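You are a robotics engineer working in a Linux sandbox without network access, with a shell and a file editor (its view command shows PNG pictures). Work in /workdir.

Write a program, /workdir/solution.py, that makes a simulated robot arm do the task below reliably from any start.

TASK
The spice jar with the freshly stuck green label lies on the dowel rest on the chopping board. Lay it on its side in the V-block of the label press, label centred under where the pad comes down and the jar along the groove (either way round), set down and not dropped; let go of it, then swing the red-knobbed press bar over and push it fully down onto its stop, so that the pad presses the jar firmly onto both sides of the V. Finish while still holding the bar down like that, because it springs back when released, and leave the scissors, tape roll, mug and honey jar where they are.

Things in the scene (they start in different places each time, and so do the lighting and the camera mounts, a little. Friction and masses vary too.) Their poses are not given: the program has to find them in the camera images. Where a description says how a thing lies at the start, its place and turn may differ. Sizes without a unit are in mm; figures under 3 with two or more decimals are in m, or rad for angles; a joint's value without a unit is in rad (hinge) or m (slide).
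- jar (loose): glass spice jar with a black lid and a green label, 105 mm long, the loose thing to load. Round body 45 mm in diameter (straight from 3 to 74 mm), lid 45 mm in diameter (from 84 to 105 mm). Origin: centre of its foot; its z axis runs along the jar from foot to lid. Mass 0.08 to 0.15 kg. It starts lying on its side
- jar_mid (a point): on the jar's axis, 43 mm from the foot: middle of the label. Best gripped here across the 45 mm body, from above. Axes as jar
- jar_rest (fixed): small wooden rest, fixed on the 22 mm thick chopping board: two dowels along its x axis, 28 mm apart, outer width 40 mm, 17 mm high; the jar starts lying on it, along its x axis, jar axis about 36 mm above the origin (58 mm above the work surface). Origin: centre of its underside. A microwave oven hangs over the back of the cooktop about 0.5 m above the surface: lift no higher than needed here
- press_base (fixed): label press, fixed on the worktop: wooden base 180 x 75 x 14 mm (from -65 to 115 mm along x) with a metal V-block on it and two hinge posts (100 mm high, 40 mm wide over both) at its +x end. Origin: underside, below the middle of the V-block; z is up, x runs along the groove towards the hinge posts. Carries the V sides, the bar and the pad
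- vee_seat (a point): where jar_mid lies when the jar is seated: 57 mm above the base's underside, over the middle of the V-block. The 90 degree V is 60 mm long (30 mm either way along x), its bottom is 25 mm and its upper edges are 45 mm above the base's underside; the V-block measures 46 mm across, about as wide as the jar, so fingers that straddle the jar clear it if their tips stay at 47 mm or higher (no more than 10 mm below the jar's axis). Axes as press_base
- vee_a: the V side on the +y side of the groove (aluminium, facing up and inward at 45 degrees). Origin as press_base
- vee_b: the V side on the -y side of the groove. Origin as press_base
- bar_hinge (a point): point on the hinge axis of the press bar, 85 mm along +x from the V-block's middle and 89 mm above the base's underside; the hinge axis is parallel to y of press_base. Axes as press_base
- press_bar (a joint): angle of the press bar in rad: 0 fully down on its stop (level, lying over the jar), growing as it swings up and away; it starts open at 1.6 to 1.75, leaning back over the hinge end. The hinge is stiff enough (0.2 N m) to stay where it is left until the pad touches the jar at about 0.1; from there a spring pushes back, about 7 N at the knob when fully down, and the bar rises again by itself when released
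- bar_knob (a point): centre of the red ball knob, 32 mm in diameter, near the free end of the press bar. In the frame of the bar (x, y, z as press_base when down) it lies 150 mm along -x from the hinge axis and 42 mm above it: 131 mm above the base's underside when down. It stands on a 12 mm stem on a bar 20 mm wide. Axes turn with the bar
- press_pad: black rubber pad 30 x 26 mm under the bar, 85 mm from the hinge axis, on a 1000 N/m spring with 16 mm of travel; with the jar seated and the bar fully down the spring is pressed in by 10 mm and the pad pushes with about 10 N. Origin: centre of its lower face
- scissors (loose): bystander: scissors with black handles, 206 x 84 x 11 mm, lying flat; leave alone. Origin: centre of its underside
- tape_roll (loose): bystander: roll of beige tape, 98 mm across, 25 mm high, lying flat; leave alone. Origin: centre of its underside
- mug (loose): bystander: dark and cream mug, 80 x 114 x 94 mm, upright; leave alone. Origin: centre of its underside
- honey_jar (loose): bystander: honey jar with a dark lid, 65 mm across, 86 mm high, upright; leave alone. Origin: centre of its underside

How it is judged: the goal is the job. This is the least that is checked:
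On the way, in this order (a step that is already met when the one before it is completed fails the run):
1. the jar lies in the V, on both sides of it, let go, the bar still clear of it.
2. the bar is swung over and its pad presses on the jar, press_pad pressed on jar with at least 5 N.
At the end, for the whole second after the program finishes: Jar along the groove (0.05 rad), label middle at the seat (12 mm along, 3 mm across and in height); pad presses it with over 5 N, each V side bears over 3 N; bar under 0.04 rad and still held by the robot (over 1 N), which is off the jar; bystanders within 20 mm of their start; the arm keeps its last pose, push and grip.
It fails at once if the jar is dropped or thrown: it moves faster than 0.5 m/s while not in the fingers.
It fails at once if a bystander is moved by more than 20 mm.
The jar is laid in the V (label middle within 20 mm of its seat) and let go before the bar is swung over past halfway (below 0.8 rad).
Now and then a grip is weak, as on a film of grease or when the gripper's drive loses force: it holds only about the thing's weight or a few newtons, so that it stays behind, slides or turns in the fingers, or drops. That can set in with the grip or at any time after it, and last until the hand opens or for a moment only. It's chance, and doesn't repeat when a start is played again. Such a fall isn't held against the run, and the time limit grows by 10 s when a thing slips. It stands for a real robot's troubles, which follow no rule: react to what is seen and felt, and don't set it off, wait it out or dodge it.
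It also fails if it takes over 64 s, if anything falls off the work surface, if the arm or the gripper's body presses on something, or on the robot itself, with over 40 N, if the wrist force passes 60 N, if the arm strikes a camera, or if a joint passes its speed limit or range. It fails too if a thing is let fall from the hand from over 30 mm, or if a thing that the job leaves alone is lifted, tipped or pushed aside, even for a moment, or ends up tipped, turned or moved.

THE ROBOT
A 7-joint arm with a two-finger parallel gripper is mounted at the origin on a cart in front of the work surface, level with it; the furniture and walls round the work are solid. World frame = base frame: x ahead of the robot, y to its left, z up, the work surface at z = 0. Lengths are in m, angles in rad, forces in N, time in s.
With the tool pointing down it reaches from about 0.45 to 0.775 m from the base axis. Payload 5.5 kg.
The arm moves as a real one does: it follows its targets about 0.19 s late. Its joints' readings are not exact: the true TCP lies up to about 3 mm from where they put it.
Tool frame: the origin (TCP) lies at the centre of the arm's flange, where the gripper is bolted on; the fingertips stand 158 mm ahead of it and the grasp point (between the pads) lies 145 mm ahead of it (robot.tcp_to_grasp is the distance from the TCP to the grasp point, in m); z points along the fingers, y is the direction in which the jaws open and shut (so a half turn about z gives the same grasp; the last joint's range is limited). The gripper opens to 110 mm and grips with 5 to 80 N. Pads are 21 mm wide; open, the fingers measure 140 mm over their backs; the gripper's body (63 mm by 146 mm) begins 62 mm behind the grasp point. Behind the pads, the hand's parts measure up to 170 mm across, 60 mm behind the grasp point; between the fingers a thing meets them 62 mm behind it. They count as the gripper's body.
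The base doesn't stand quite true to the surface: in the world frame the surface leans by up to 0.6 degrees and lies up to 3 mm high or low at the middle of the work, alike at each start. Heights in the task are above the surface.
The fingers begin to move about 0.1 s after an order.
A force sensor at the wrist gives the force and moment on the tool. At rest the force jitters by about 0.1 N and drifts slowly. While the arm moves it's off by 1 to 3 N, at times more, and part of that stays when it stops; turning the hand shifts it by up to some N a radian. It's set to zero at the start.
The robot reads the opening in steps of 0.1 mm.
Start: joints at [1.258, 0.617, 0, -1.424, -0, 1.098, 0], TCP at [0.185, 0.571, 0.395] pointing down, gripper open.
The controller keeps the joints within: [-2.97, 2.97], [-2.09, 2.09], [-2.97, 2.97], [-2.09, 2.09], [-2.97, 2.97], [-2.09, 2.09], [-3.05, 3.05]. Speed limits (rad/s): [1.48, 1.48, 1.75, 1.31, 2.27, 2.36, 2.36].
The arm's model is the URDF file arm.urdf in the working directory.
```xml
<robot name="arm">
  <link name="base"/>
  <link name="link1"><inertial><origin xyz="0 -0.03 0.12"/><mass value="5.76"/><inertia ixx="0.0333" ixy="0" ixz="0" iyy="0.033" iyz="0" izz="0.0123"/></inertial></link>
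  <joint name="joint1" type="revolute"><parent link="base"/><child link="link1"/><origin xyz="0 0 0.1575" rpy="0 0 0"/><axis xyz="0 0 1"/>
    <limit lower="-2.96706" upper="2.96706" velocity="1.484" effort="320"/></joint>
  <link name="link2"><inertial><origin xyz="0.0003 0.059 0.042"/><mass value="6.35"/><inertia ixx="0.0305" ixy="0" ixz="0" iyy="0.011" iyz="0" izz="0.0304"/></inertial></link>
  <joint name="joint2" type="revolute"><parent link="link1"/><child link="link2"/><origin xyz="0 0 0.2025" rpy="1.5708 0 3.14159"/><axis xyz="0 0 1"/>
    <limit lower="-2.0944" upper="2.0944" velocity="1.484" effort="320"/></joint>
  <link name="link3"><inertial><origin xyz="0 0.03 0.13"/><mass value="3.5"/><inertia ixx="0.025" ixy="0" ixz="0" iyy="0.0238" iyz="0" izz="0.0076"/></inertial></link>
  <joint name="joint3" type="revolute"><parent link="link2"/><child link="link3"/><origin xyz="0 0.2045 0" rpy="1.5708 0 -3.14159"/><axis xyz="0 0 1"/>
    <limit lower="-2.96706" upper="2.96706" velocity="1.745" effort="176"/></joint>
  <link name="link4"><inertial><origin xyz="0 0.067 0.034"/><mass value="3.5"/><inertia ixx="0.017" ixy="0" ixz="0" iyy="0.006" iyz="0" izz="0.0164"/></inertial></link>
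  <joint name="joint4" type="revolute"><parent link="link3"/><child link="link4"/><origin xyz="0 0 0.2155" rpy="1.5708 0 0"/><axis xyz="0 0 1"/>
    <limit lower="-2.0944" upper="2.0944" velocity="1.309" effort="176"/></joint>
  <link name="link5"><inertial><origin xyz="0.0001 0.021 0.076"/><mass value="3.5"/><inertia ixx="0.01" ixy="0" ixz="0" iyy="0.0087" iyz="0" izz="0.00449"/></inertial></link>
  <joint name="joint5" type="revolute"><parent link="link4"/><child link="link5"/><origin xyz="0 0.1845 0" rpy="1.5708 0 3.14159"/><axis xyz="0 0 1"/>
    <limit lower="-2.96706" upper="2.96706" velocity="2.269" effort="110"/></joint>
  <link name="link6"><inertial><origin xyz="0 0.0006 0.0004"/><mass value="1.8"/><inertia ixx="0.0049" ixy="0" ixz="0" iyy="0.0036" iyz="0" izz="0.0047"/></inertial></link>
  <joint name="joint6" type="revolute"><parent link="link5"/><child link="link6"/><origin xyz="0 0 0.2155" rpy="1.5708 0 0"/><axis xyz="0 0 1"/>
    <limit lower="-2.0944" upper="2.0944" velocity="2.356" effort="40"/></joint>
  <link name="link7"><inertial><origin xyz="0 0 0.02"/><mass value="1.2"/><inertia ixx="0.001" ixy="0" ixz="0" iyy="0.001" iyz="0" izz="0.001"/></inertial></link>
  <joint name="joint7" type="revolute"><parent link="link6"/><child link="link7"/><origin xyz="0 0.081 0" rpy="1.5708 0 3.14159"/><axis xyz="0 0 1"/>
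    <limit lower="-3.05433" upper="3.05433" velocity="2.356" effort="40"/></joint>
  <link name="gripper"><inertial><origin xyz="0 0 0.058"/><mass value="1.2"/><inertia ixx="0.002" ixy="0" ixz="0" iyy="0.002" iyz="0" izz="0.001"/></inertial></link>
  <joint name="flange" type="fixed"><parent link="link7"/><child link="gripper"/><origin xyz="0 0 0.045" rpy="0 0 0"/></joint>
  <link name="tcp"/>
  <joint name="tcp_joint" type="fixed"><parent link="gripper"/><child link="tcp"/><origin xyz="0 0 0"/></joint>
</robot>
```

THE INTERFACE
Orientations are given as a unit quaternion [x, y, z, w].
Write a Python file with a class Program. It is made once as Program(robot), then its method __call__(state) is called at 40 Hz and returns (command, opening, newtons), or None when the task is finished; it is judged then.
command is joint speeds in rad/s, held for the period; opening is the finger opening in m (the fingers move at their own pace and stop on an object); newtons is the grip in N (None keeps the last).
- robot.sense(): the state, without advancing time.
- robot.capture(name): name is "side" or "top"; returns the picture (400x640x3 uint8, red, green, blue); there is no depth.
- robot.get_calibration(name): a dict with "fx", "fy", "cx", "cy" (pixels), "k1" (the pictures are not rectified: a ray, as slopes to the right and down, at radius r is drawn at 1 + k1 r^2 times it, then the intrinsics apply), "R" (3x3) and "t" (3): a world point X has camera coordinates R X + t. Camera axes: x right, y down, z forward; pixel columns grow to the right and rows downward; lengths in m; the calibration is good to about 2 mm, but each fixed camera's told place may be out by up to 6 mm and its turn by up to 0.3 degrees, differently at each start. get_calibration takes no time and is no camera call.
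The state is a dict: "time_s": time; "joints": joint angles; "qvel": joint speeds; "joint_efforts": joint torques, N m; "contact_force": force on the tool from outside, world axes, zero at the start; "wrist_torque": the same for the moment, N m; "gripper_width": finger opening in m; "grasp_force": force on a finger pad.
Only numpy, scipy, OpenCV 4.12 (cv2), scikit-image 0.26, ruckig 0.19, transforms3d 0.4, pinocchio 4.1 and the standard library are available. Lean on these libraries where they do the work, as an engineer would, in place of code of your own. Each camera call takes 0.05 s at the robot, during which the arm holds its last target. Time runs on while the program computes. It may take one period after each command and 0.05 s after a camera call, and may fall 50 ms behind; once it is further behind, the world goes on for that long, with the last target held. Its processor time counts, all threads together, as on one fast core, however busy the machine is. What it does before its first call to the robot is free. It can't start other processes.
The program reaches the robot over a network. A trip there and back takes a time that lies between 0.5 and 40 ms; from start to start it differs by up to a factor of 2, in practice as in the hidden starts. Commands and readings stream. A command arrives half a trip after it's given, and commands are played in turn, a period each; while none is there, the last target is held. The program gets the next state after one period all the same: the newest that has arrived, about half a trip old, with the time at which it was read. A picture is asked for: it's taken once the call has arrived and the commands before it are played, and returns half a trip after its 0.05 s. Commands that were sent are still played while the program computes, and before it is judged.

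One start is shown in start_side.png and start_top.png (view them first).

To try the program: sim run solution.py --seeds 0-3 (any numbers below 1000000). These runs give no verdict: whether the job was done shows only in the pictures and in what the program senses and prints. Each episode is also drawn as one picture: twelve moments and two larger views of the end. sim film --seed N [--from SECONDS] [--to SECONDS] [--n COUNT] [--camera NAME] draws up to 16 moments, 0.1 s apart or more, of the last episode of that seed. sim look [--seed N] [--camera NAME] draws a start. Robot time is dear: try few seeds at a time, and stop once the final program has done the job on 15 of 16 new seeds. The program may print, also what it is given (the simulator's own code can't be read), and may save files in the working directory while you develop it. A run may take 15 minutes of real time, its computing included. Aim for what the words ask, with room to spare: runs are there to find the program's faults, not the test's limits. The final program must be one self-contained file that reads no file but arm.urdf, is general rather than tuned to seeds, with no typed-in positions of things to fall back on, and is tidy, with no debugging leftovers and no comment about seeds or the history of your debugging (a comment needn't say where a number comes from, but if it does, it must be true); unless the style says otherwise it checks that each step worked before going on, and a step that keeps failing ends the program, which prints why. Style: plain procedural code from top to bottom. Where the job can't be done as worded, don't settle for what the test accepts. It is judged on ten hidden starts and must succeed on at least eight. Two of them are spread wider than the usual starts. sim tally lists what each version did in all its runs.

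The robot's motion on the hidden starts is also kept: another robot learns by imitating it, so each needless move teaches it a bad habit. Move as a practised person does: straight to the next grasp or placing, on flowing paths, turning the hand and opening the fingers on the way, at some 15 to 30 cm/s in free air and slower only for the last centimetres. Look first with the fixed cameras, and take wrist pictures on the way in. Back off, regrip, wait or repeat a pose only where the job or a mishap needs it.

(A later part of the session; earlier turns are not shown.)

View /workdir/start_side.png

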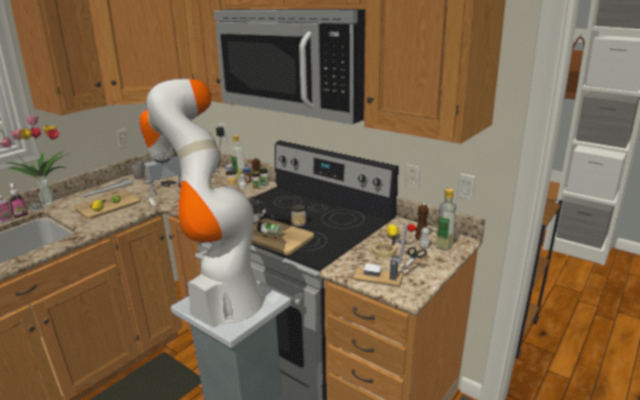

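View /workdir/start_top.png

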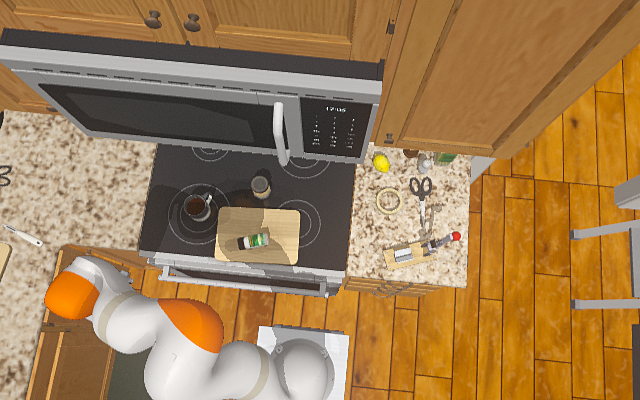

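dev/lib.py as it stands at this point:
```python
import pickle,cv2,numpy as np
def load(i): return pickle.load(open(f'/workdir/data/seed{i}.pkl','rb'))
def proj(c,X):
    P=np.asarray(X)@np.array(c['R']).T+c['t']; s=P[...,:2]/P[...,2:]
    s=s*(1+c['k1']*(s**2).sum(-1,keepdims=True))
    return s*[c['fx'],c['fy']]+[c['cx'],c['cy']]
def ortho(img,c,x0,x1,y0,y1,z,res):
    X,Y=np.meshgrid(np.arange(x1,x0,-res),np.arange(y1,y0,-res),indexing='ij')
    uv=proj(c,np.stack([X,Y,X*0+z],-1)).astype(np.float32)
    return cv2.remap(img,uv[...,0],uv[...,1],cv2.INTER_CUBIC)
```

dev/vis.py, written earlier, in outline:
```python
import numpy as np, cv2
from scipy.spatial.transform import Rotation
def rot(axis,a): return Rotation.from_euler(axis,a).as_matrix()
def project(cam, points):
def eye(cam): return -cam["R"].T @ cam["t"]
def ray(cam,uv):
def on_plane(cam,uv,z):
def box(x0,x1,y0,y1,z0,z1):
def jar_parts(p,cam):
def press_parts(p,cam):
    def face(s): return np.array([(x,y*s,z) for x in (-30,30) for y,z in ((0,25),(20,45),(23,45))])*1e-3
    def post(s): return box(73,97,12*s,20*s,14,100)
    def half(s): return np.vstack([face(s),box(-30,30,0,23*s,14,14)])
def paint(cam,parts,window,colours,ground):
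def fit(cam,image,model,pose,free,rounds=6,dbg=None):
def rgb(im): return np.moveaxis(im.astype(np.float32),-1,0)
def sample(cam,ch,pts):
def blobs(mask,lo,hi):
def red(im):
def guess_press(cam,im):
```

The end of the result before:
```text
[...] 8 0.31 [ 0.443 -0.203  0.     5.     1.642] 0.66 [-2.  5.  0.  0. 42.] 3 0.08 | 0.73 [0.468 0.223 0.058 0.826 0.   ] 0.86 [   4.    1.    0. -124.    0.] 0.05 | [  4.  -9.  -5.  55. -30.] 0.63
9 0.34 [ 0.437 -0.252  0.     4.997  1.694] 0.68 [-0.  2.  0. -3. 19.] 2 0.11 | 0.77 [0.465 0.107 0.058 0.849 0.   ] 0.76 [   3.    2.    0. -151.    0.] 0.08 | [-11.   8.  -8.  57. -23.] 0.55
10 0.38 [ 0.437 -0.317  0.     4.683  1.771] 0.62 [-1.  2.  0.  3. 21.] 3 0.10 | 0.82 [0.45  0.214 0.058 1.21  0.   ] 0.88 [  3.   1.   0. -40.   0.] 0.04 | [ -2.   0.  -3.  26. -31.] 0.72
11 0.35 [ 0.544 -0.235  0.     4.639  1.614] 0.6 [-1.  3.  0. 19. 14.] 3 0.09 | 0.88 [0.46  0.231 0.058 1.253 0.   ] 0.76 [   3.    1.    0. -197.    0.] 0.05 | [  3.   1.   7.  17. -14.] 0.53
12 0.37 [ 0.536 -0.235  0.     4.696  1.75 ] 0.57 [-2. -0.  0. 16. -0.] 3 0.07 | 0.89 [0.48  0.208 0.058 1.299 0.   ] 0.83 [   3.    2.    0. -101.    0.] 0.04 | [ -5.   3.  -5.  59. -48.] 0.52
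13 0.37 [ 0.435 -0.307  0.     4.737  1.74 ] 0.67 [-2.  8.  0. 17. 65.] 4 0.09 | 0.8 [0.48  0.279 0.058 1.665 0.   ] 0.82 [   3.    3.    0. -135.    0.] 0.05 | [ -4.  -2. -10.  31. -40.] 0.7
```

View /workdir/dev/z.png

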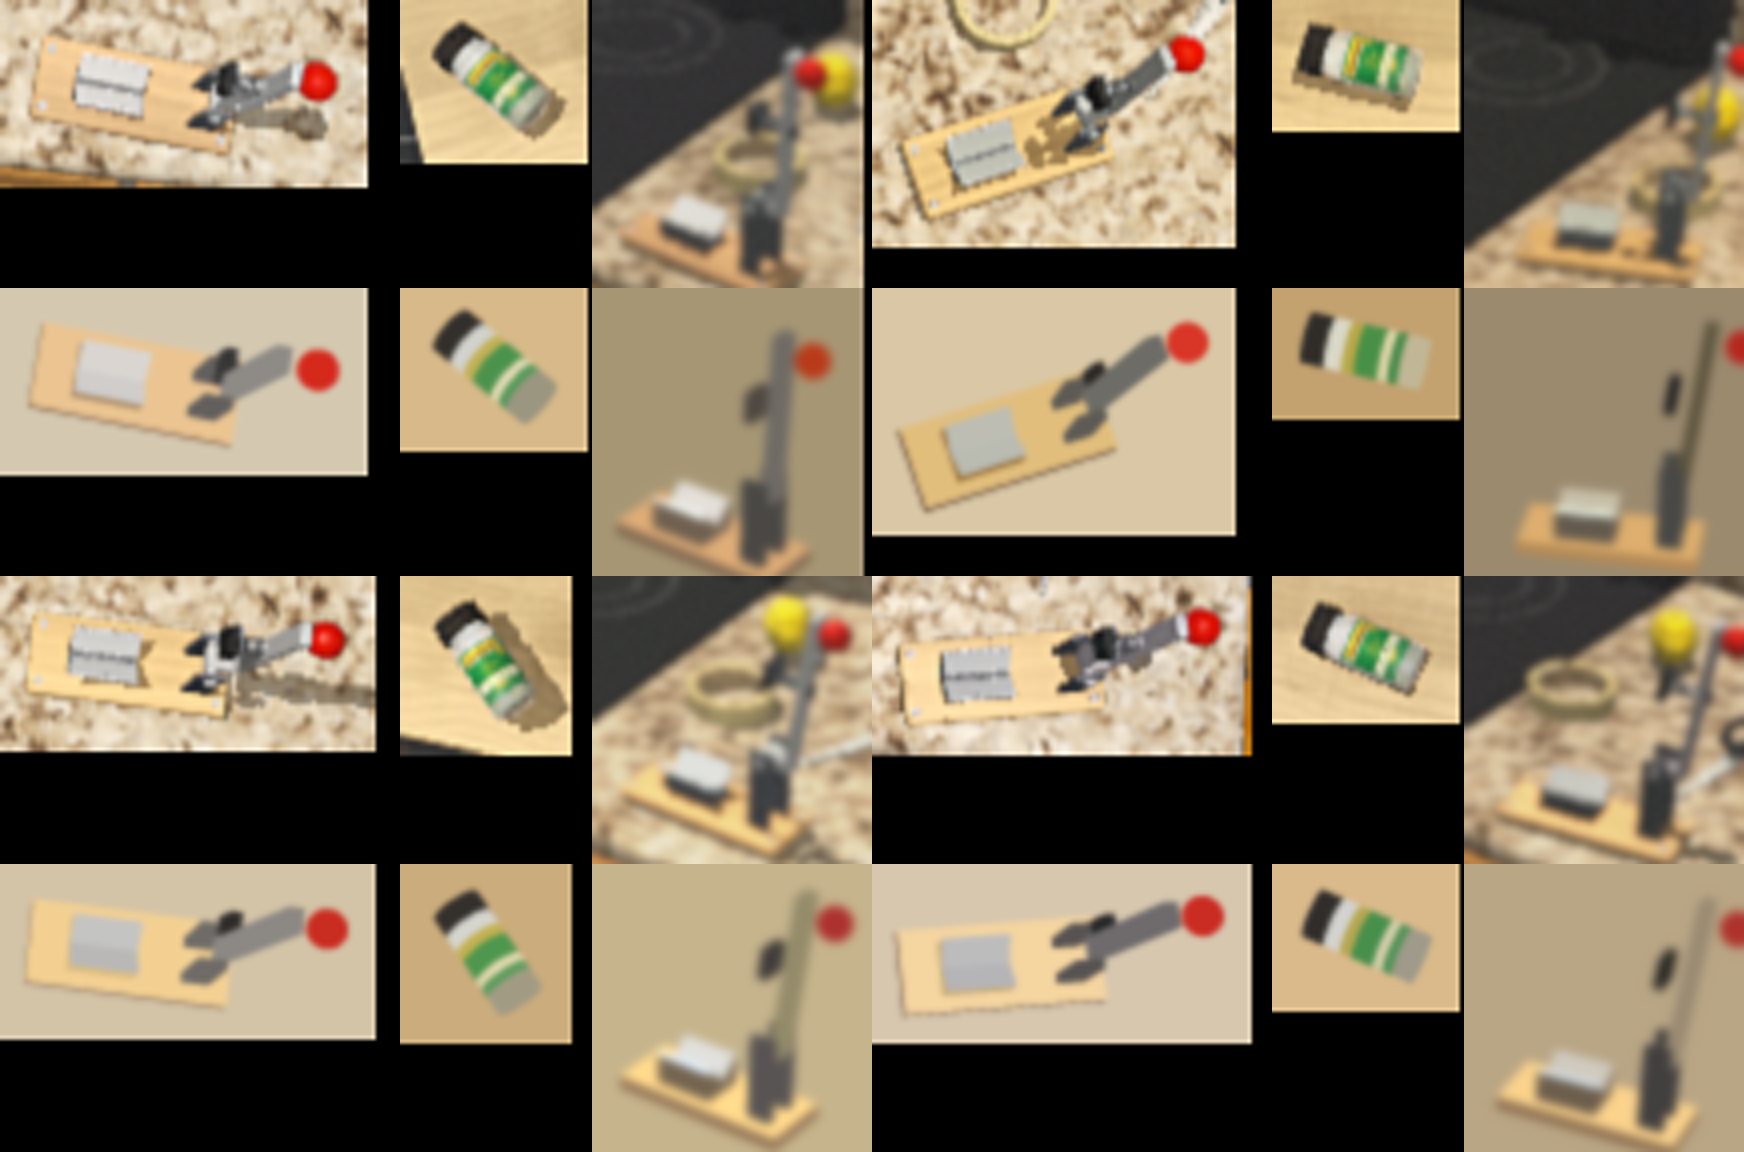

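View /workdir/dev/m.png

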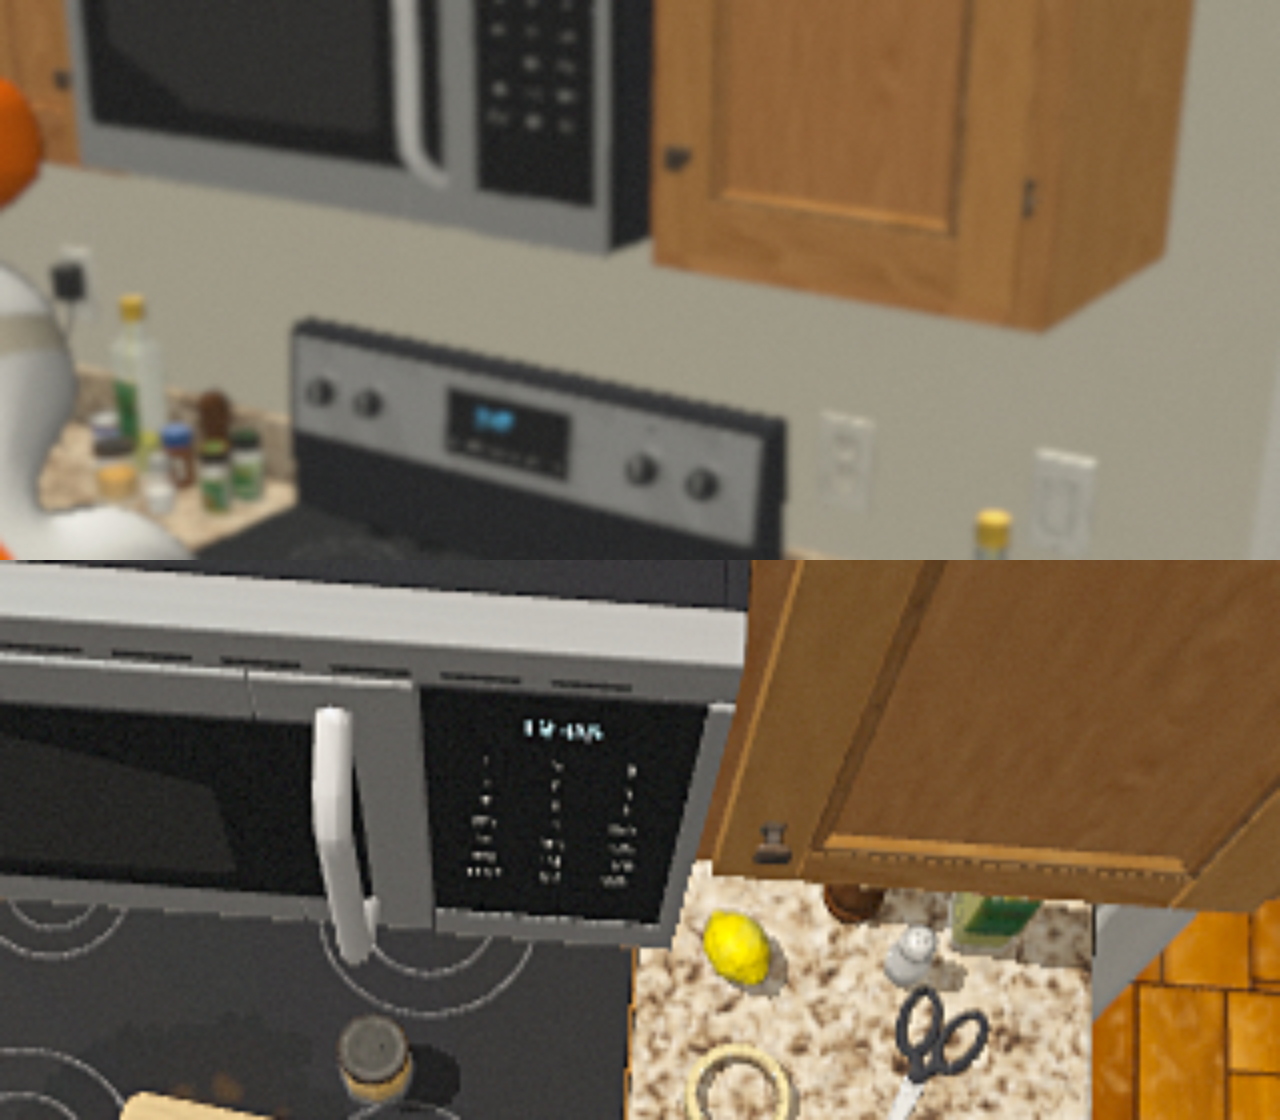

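```bash
cd /workdir/dev; python3 - <<'E'
from lib import load
from vis import *
d=load(2)
for n,s,t in (('cab',(655,263),(715,875)),('mw',(608,252),(670,945)),('handle',(420,175),(352,960))):
    A=0;b=0
    for c,uv in ((d['side_cal'],(200+s[0]/4,60+s[1]/4)),(d['top_cal'],(200+t[0]/4,60+(t[1]-560)/4))):
        v=ray(c,uv);P=np.eye(3)-np.outer(v,v);A=A+P;b=b+P@eye(c)
    print(n,np.linalg.solve(A,b))
print(eye(d['side_cal']),eye(d['top_cal']))
E
cat > mot.py <<'E'
import pinocchio as pin, pickle
DT=.025
M=pin.buildModelFromUrdf("arm.urdf");D=M.createData();TCP=M.getFrameId("tcp")
def fk(q):
    pin.framesForwardKinematics(M,D,q);T=D.oMf[TCP];return T.translation+.145*T.rotation[:,2],T.rotation.copy()
def down(yaw): return rot("z",yaw)@np.diag([1.,-1,-1])
def ik(q,p,R):
    q=q.copy()
    for _ in range(3):
        p0,R0=fk(q);e=np.r_[p-.145*R[:,2]-(p0-.145*R0[:,2]),pin.log3(R@R0.T)]
        J=pin.computeFrameJacobian(M,D,q,TCP,pin.LOCAL_WORLD_ALIGNED)[:,[0,1,3,4,5,6]]
        q[[0,1,3,4,5,6]]+=np.linalg.solve(J,e)
    return q
class Program:
    def __init__(s,r): s.r=r;s.g=s.run();s.log=[];s.pics=[]
    def __call__(s,st):
        s.st=st;return next(s.g,None)
    def go(s,p,yaw,w):
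        p0,y0=s.p,s.y;n=int(max(np.linalg.norm(p-p0)/.2,.6)/DT)
        for i in range(1,n+16):
            u=min(i/n,1);u=u**3*(10-15*u+6*u*u)
            q=ik(s.q,p0+(p-p0)*u,down(y0+(yaw-y0)*u));v=(q-s.q)/DT;s.q=q
            s.log.append((dict(s.st),q));yield v,w,20
        s.p,s.y=p,yaw
    def snap(s): s.pics.append(dict(st=s.st,top=s.r.capture('top'),side=s.r.capture('side')))
    def run(s):
        s.q=s.st['joints'].copy();s.p,R=fk(s.q);s.y=np.arctan2(R[1,0],R[0,0]);print(s.p,s.y)
        s.snap();c=dict(s.r.get_calibration('top'),blur=.7);im=s.pics[0]['top']
        p=fit(c,im,press_parts,guess_press(c,im)[1],np.diag([.0015,.0015,0,.015,.015])[[0,1,3,4]])[0]
        j=fit(c,im,jar_parts,guess_jar(c,im,.058)[1],np.diag([.0015,.0015,0,.04,0])[[0,1,3]])[0]
        near=lambda a:s.y+(a-s.y+np.pi/2)%np.pi-np.pi/2
        yield from s.go(j[:3]+.09*UP,near(j[3]),.08);s.snap()
        yield from s.go(j[:3]+.0*UP,s.y,.09);s.snap()
        yield from s.go(j[:3]+.07*UP,s.y,.09)
        yield from s.go(p[:3]+.12*UP,near(p[3]),.045)
        yield from s.go(p[:3]+.075*UP,s.y,.045);s.snap()
        yield from s.go(p[:3]+.235*UP,s.y,.08);s.snap()
        k=p[:3]+rot('z',p[3])@(HINGE+rot('y',p[4])@KNOB)
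        yield from s.go(k,s.y,.08);s.snap()
        pickle.dump(dict(log=s.log,pics=s.pics,p=p,j=j,top_cal=c,side_cal=s.r.get_calibration('side')),open('data/pass.pkl','wb'))
E
cd ..; cat dev/vis.py dev/mot.py > dev/pass.py; sim run dev/pass.py --seeds 2; cd dev; python3 - <<'E'
from lib import *
import pinocchio as pin
d=pickle.load(open('../data/pass.pkl','rb'))
M=pin.buildModelFromUrdf("../arm.urdf");D=M.createData()
T={'top':[],'side':[]}
for p in d['pics']:
    pin.framesForwardKinematics(M,D,p['st']['joints']);F=D.oMf[M.getFrameId('tcp')]
    for n in T:
        u,v=proj(d[n+'_cal'],F.translation+.06*F.rotation[:,2]).astype(int)
        T[n].append(cv2.resize(cv2.getRectSubPix(p[n],(100,100),(u+.5,v+.5)),None,fx=5,fy=5,interpolation=cv2.INTER_CUBIC))
L=T['side']+T['top']
cv2.imwrite('m.png',np.vstack([np.hstack(L[i:i+3]) for i in range(0,12,3)])[...,::-1])
E
```

View /workdir/dev/m.png

```text
cab [ 0.65140985 -0.15033613  0.53706864]
mw [ 0.59597352 -0.1254899   0.55492422]
handle [0.55334167 0.07744234 0.61439538]
[-0.91406883 -1.1346572   1.015486  ] [ 0.12582117 -0.04772607  1.89242353]
seed 2: ran (13.01 s, 0.1 s of it while the program computed)
  peaks (forces smoothed over 0.04 s; joint_speed as a share of its limit): {'wrist_N': 2.82, 'joint_speed': 0.59}
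  printed:
    [0.18460489 0.57089241 0.25000319] -1.8835366469512864
seed 2 drawn, picture: /workdir/pics/film_15_2.png
1 run
```

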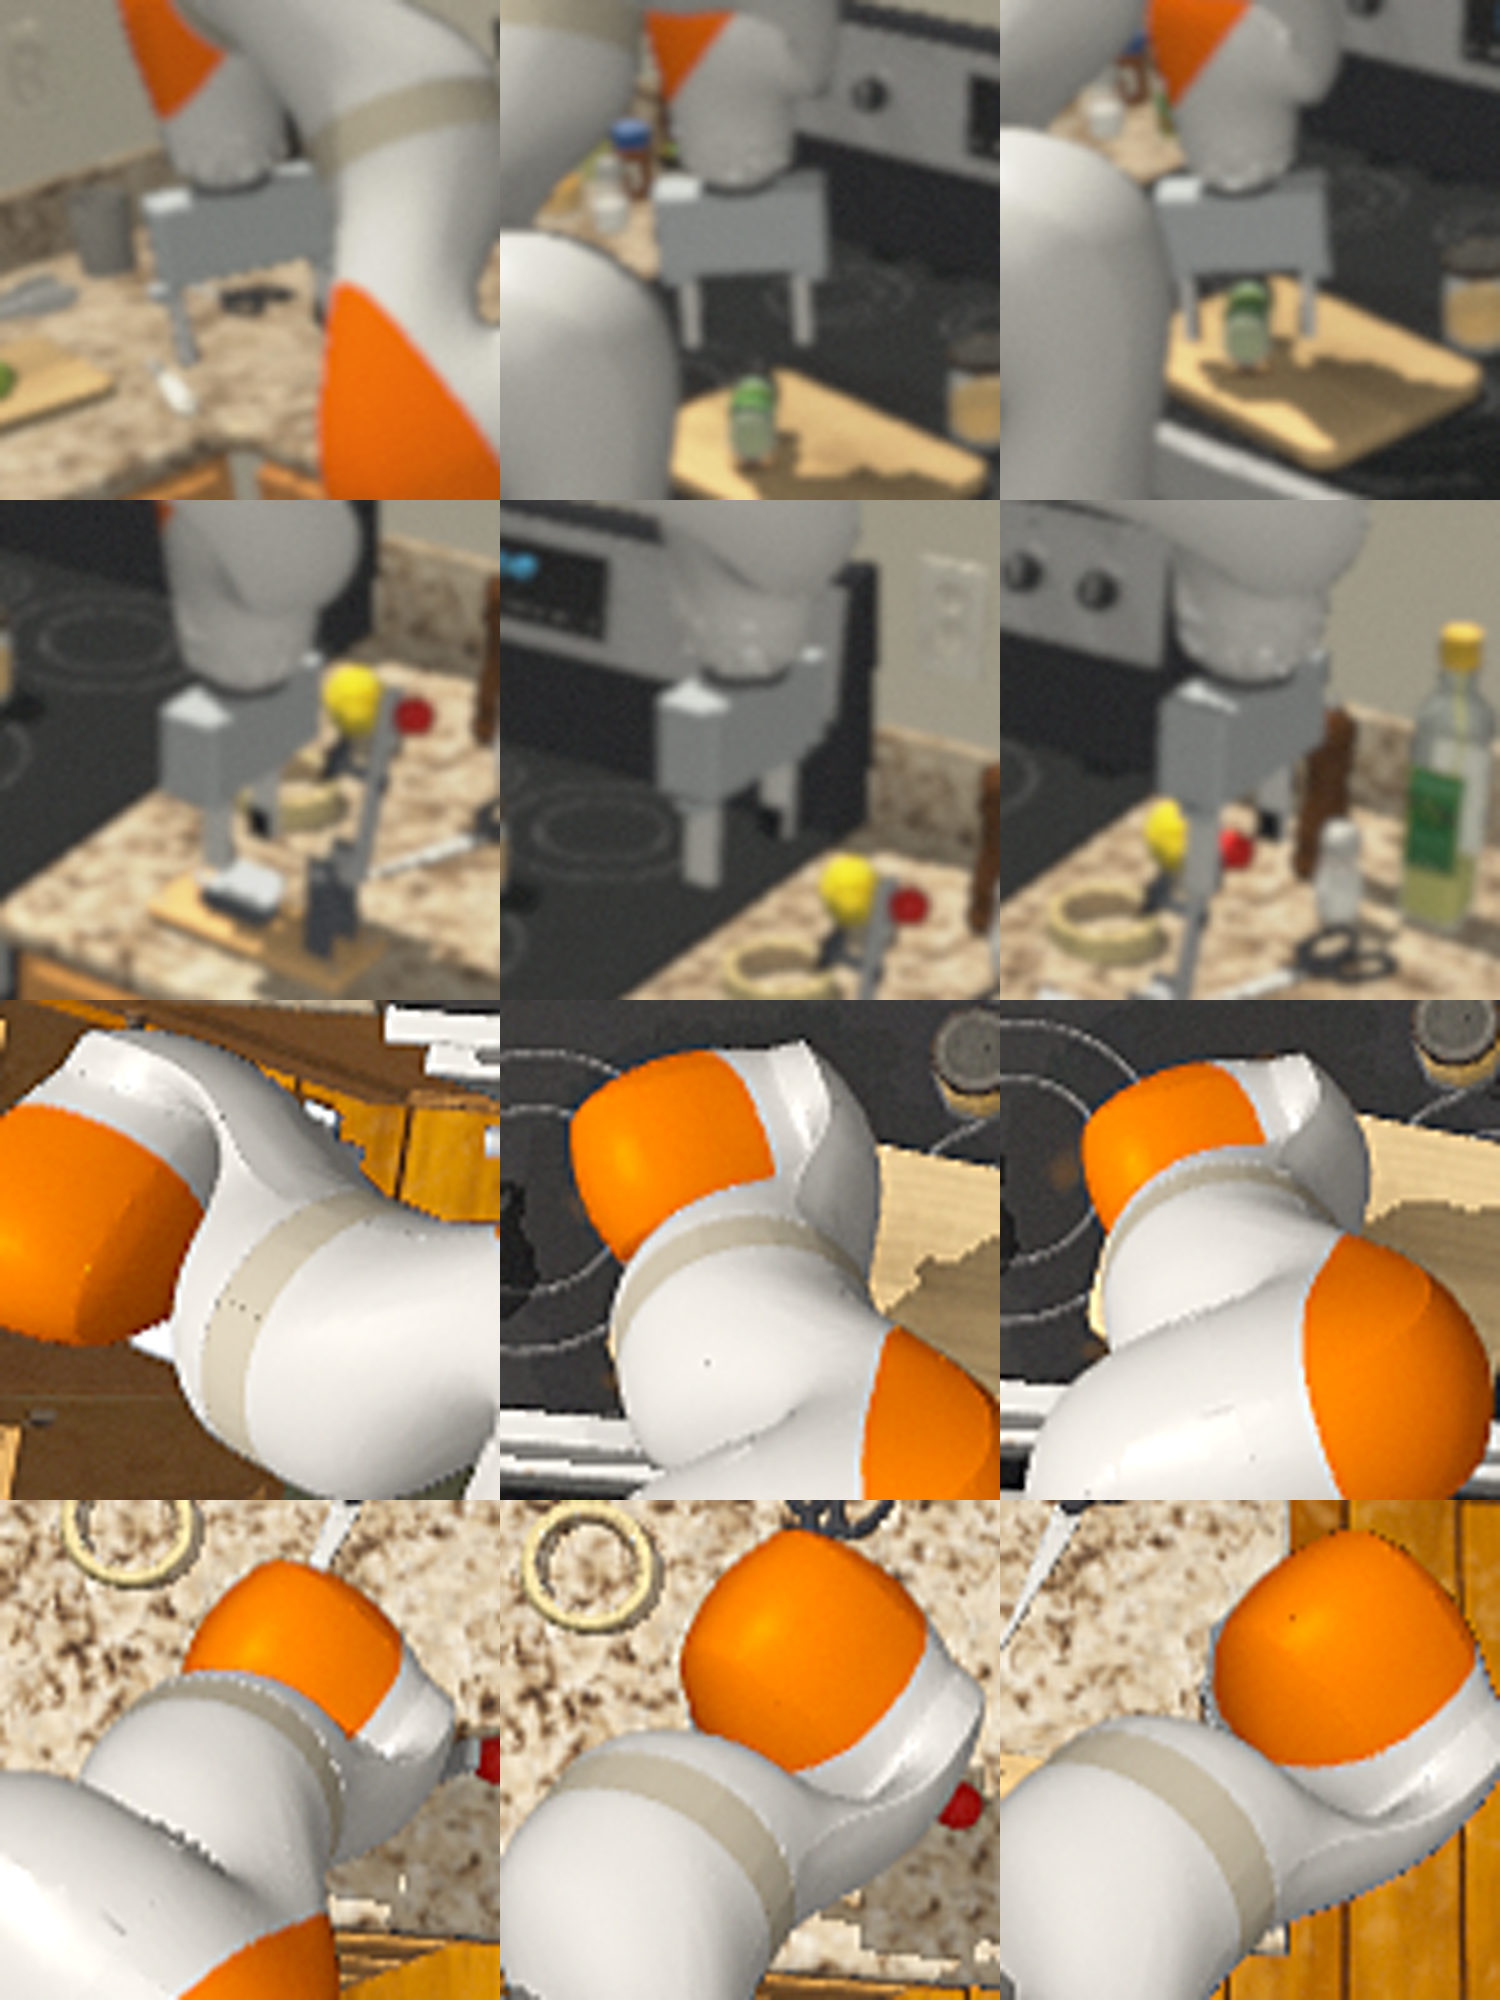

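```bash
cd /workdir/dev; cat > avg.py <<'E'
from lib import load,pickle
from vis import *
def plane(im,c,O,a,b,ra,rb,res=.0004):
    A,B=np.meshgrid(np.arange(*ra,res),np.arange(rb[1],rb[0],-res))
    uv=project(c,O+A[...,None]*a+B[...,None]*b).astype(np.float32)
    return cv2.remap(im.astype(np.float32),uv[...,0],uv[...,1],cv2.INTER_CUBIC)
T=[];J=[];S=[];H=[];T2=[]
for i in range(14):
    d=load(i);c=dict(d['top_cal'],blur=.7);im=d['top'][0];cs=dict(d['side_cal'],blur=1.2)
    p=fit(c,im,press_parts,guess_press(c,im)[1],np.diag([.0015,.0015,0,.015,.015])[[0,1,3,4]],8)[0]
    j=fit(c,im,jar_parts,guess_jar(c,im,.058)[1],np.diag([.0015,.0015,0,.04,0])[[0,1,3]],8)[0]
    R=rot('z',p[3]);T.append(plane(im,c,p[:3]+.014*UP,R[:,0],R[:,1],(-.08,.24),(-.06,.1)))
    R=rot('z',j[3]);J.append(plane(im,c,j[:3]+.02*UP,R[:,0],R[:,1],(-.08,.24),(-.06,.06)))
    H.append(cv2.resize(d['side'][0][150:220,125:195],None,fx=5,fy=5,interpolation=cv2.INTER_CUBIC))
    if i in (0,4,9,11): S.append(cv2.resize(np.mean(d['side'],0)[205:295,350:440],None,fx=4.87,fy=4.87,interpolation=cv2.INTER_CUBIC))
a=np.vstack([np.mean(T,0),np.mean(J,0)])
for x in range(0,800,25): a[400:410,x]=0
cv2.imwrite('z.png',np.clip(np.hstack([a[:700],np.vstack([np.hstack(H[:3]),np.hstack(H[3:6])])]),0,255).astype(np.uint8)[...,::-1])
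cv2.imwrite('m.png',np.hstack(S).clip(0,255).astype(np.uint8)[...,::-1])
d=pickle.load(open('../data/pass.pkl','rb'))
t=np.array([s['time_s'] for s,q in d['log']]);Q=np.array([s['joints'] for s,q in d['log']]);C=np.array([q for s,q in d['log']]);F=np.array([s['contact_force'] for s,q in d['log']])
import matplotlib;matplotlib.use('Agg');import matplotlib.pyplot as plt
f,ax=plt.subplots(3,figsize=(14,9));ax[0].plot(t,C-Q);ax[1].plot(t,F);ax[2].plot(t,[s['wrist_torque'] for s,q in d['log']]);f.savefig('p.png')
E
python3 avg.py
```

View /workdir/dev/z.png

View /workdir/dev/m.png

View /workdir/dev/p.png

```text
Traceback (most recent call last):
  File "/workdir/dev/avg.py", line 22, in <module>
    import matplotlib;matplotlib.use('Agg');import matplotlib.pyplot as plt
    ^^^^^^^^^^^^^^^^^
ModuleNotFoundError: No module named 'matplotlib'
```

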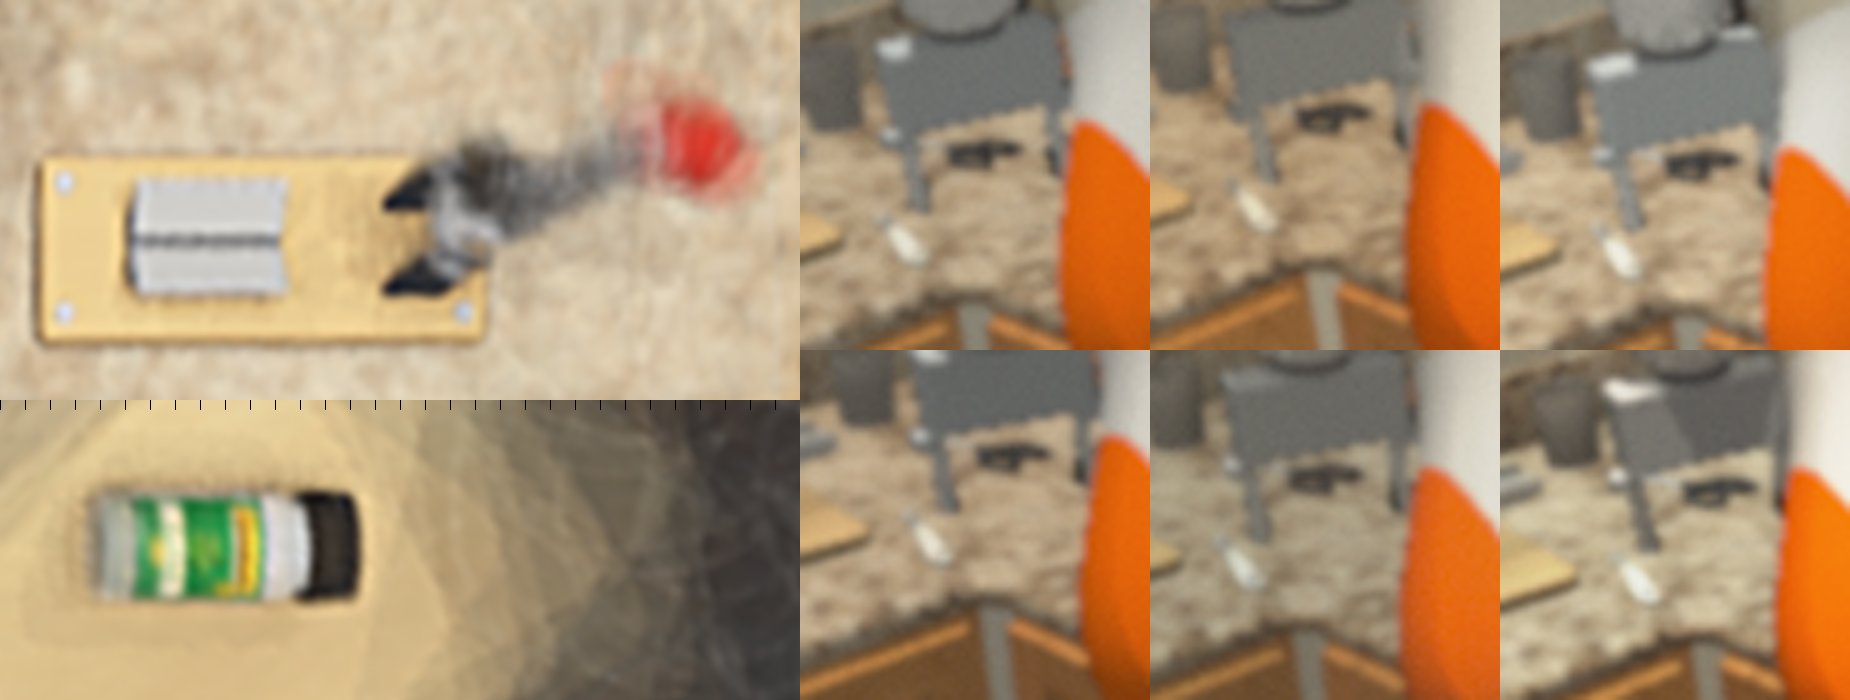

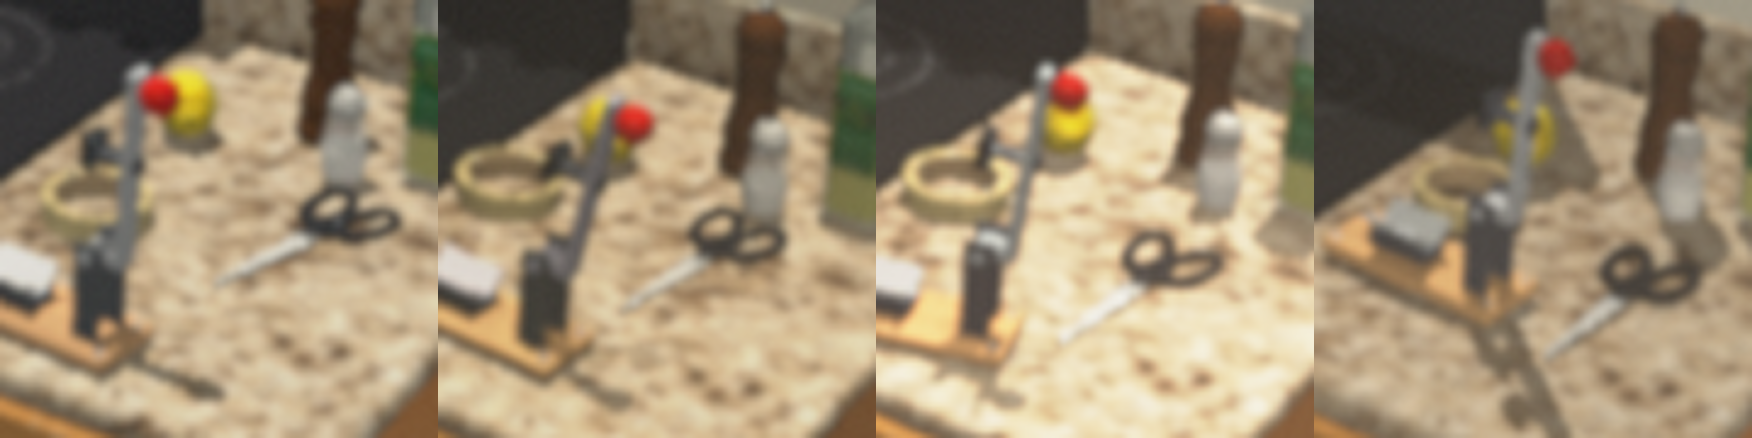

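```text
The path /workdir/dev/p.png does not exist. Please provide a valid path.
```

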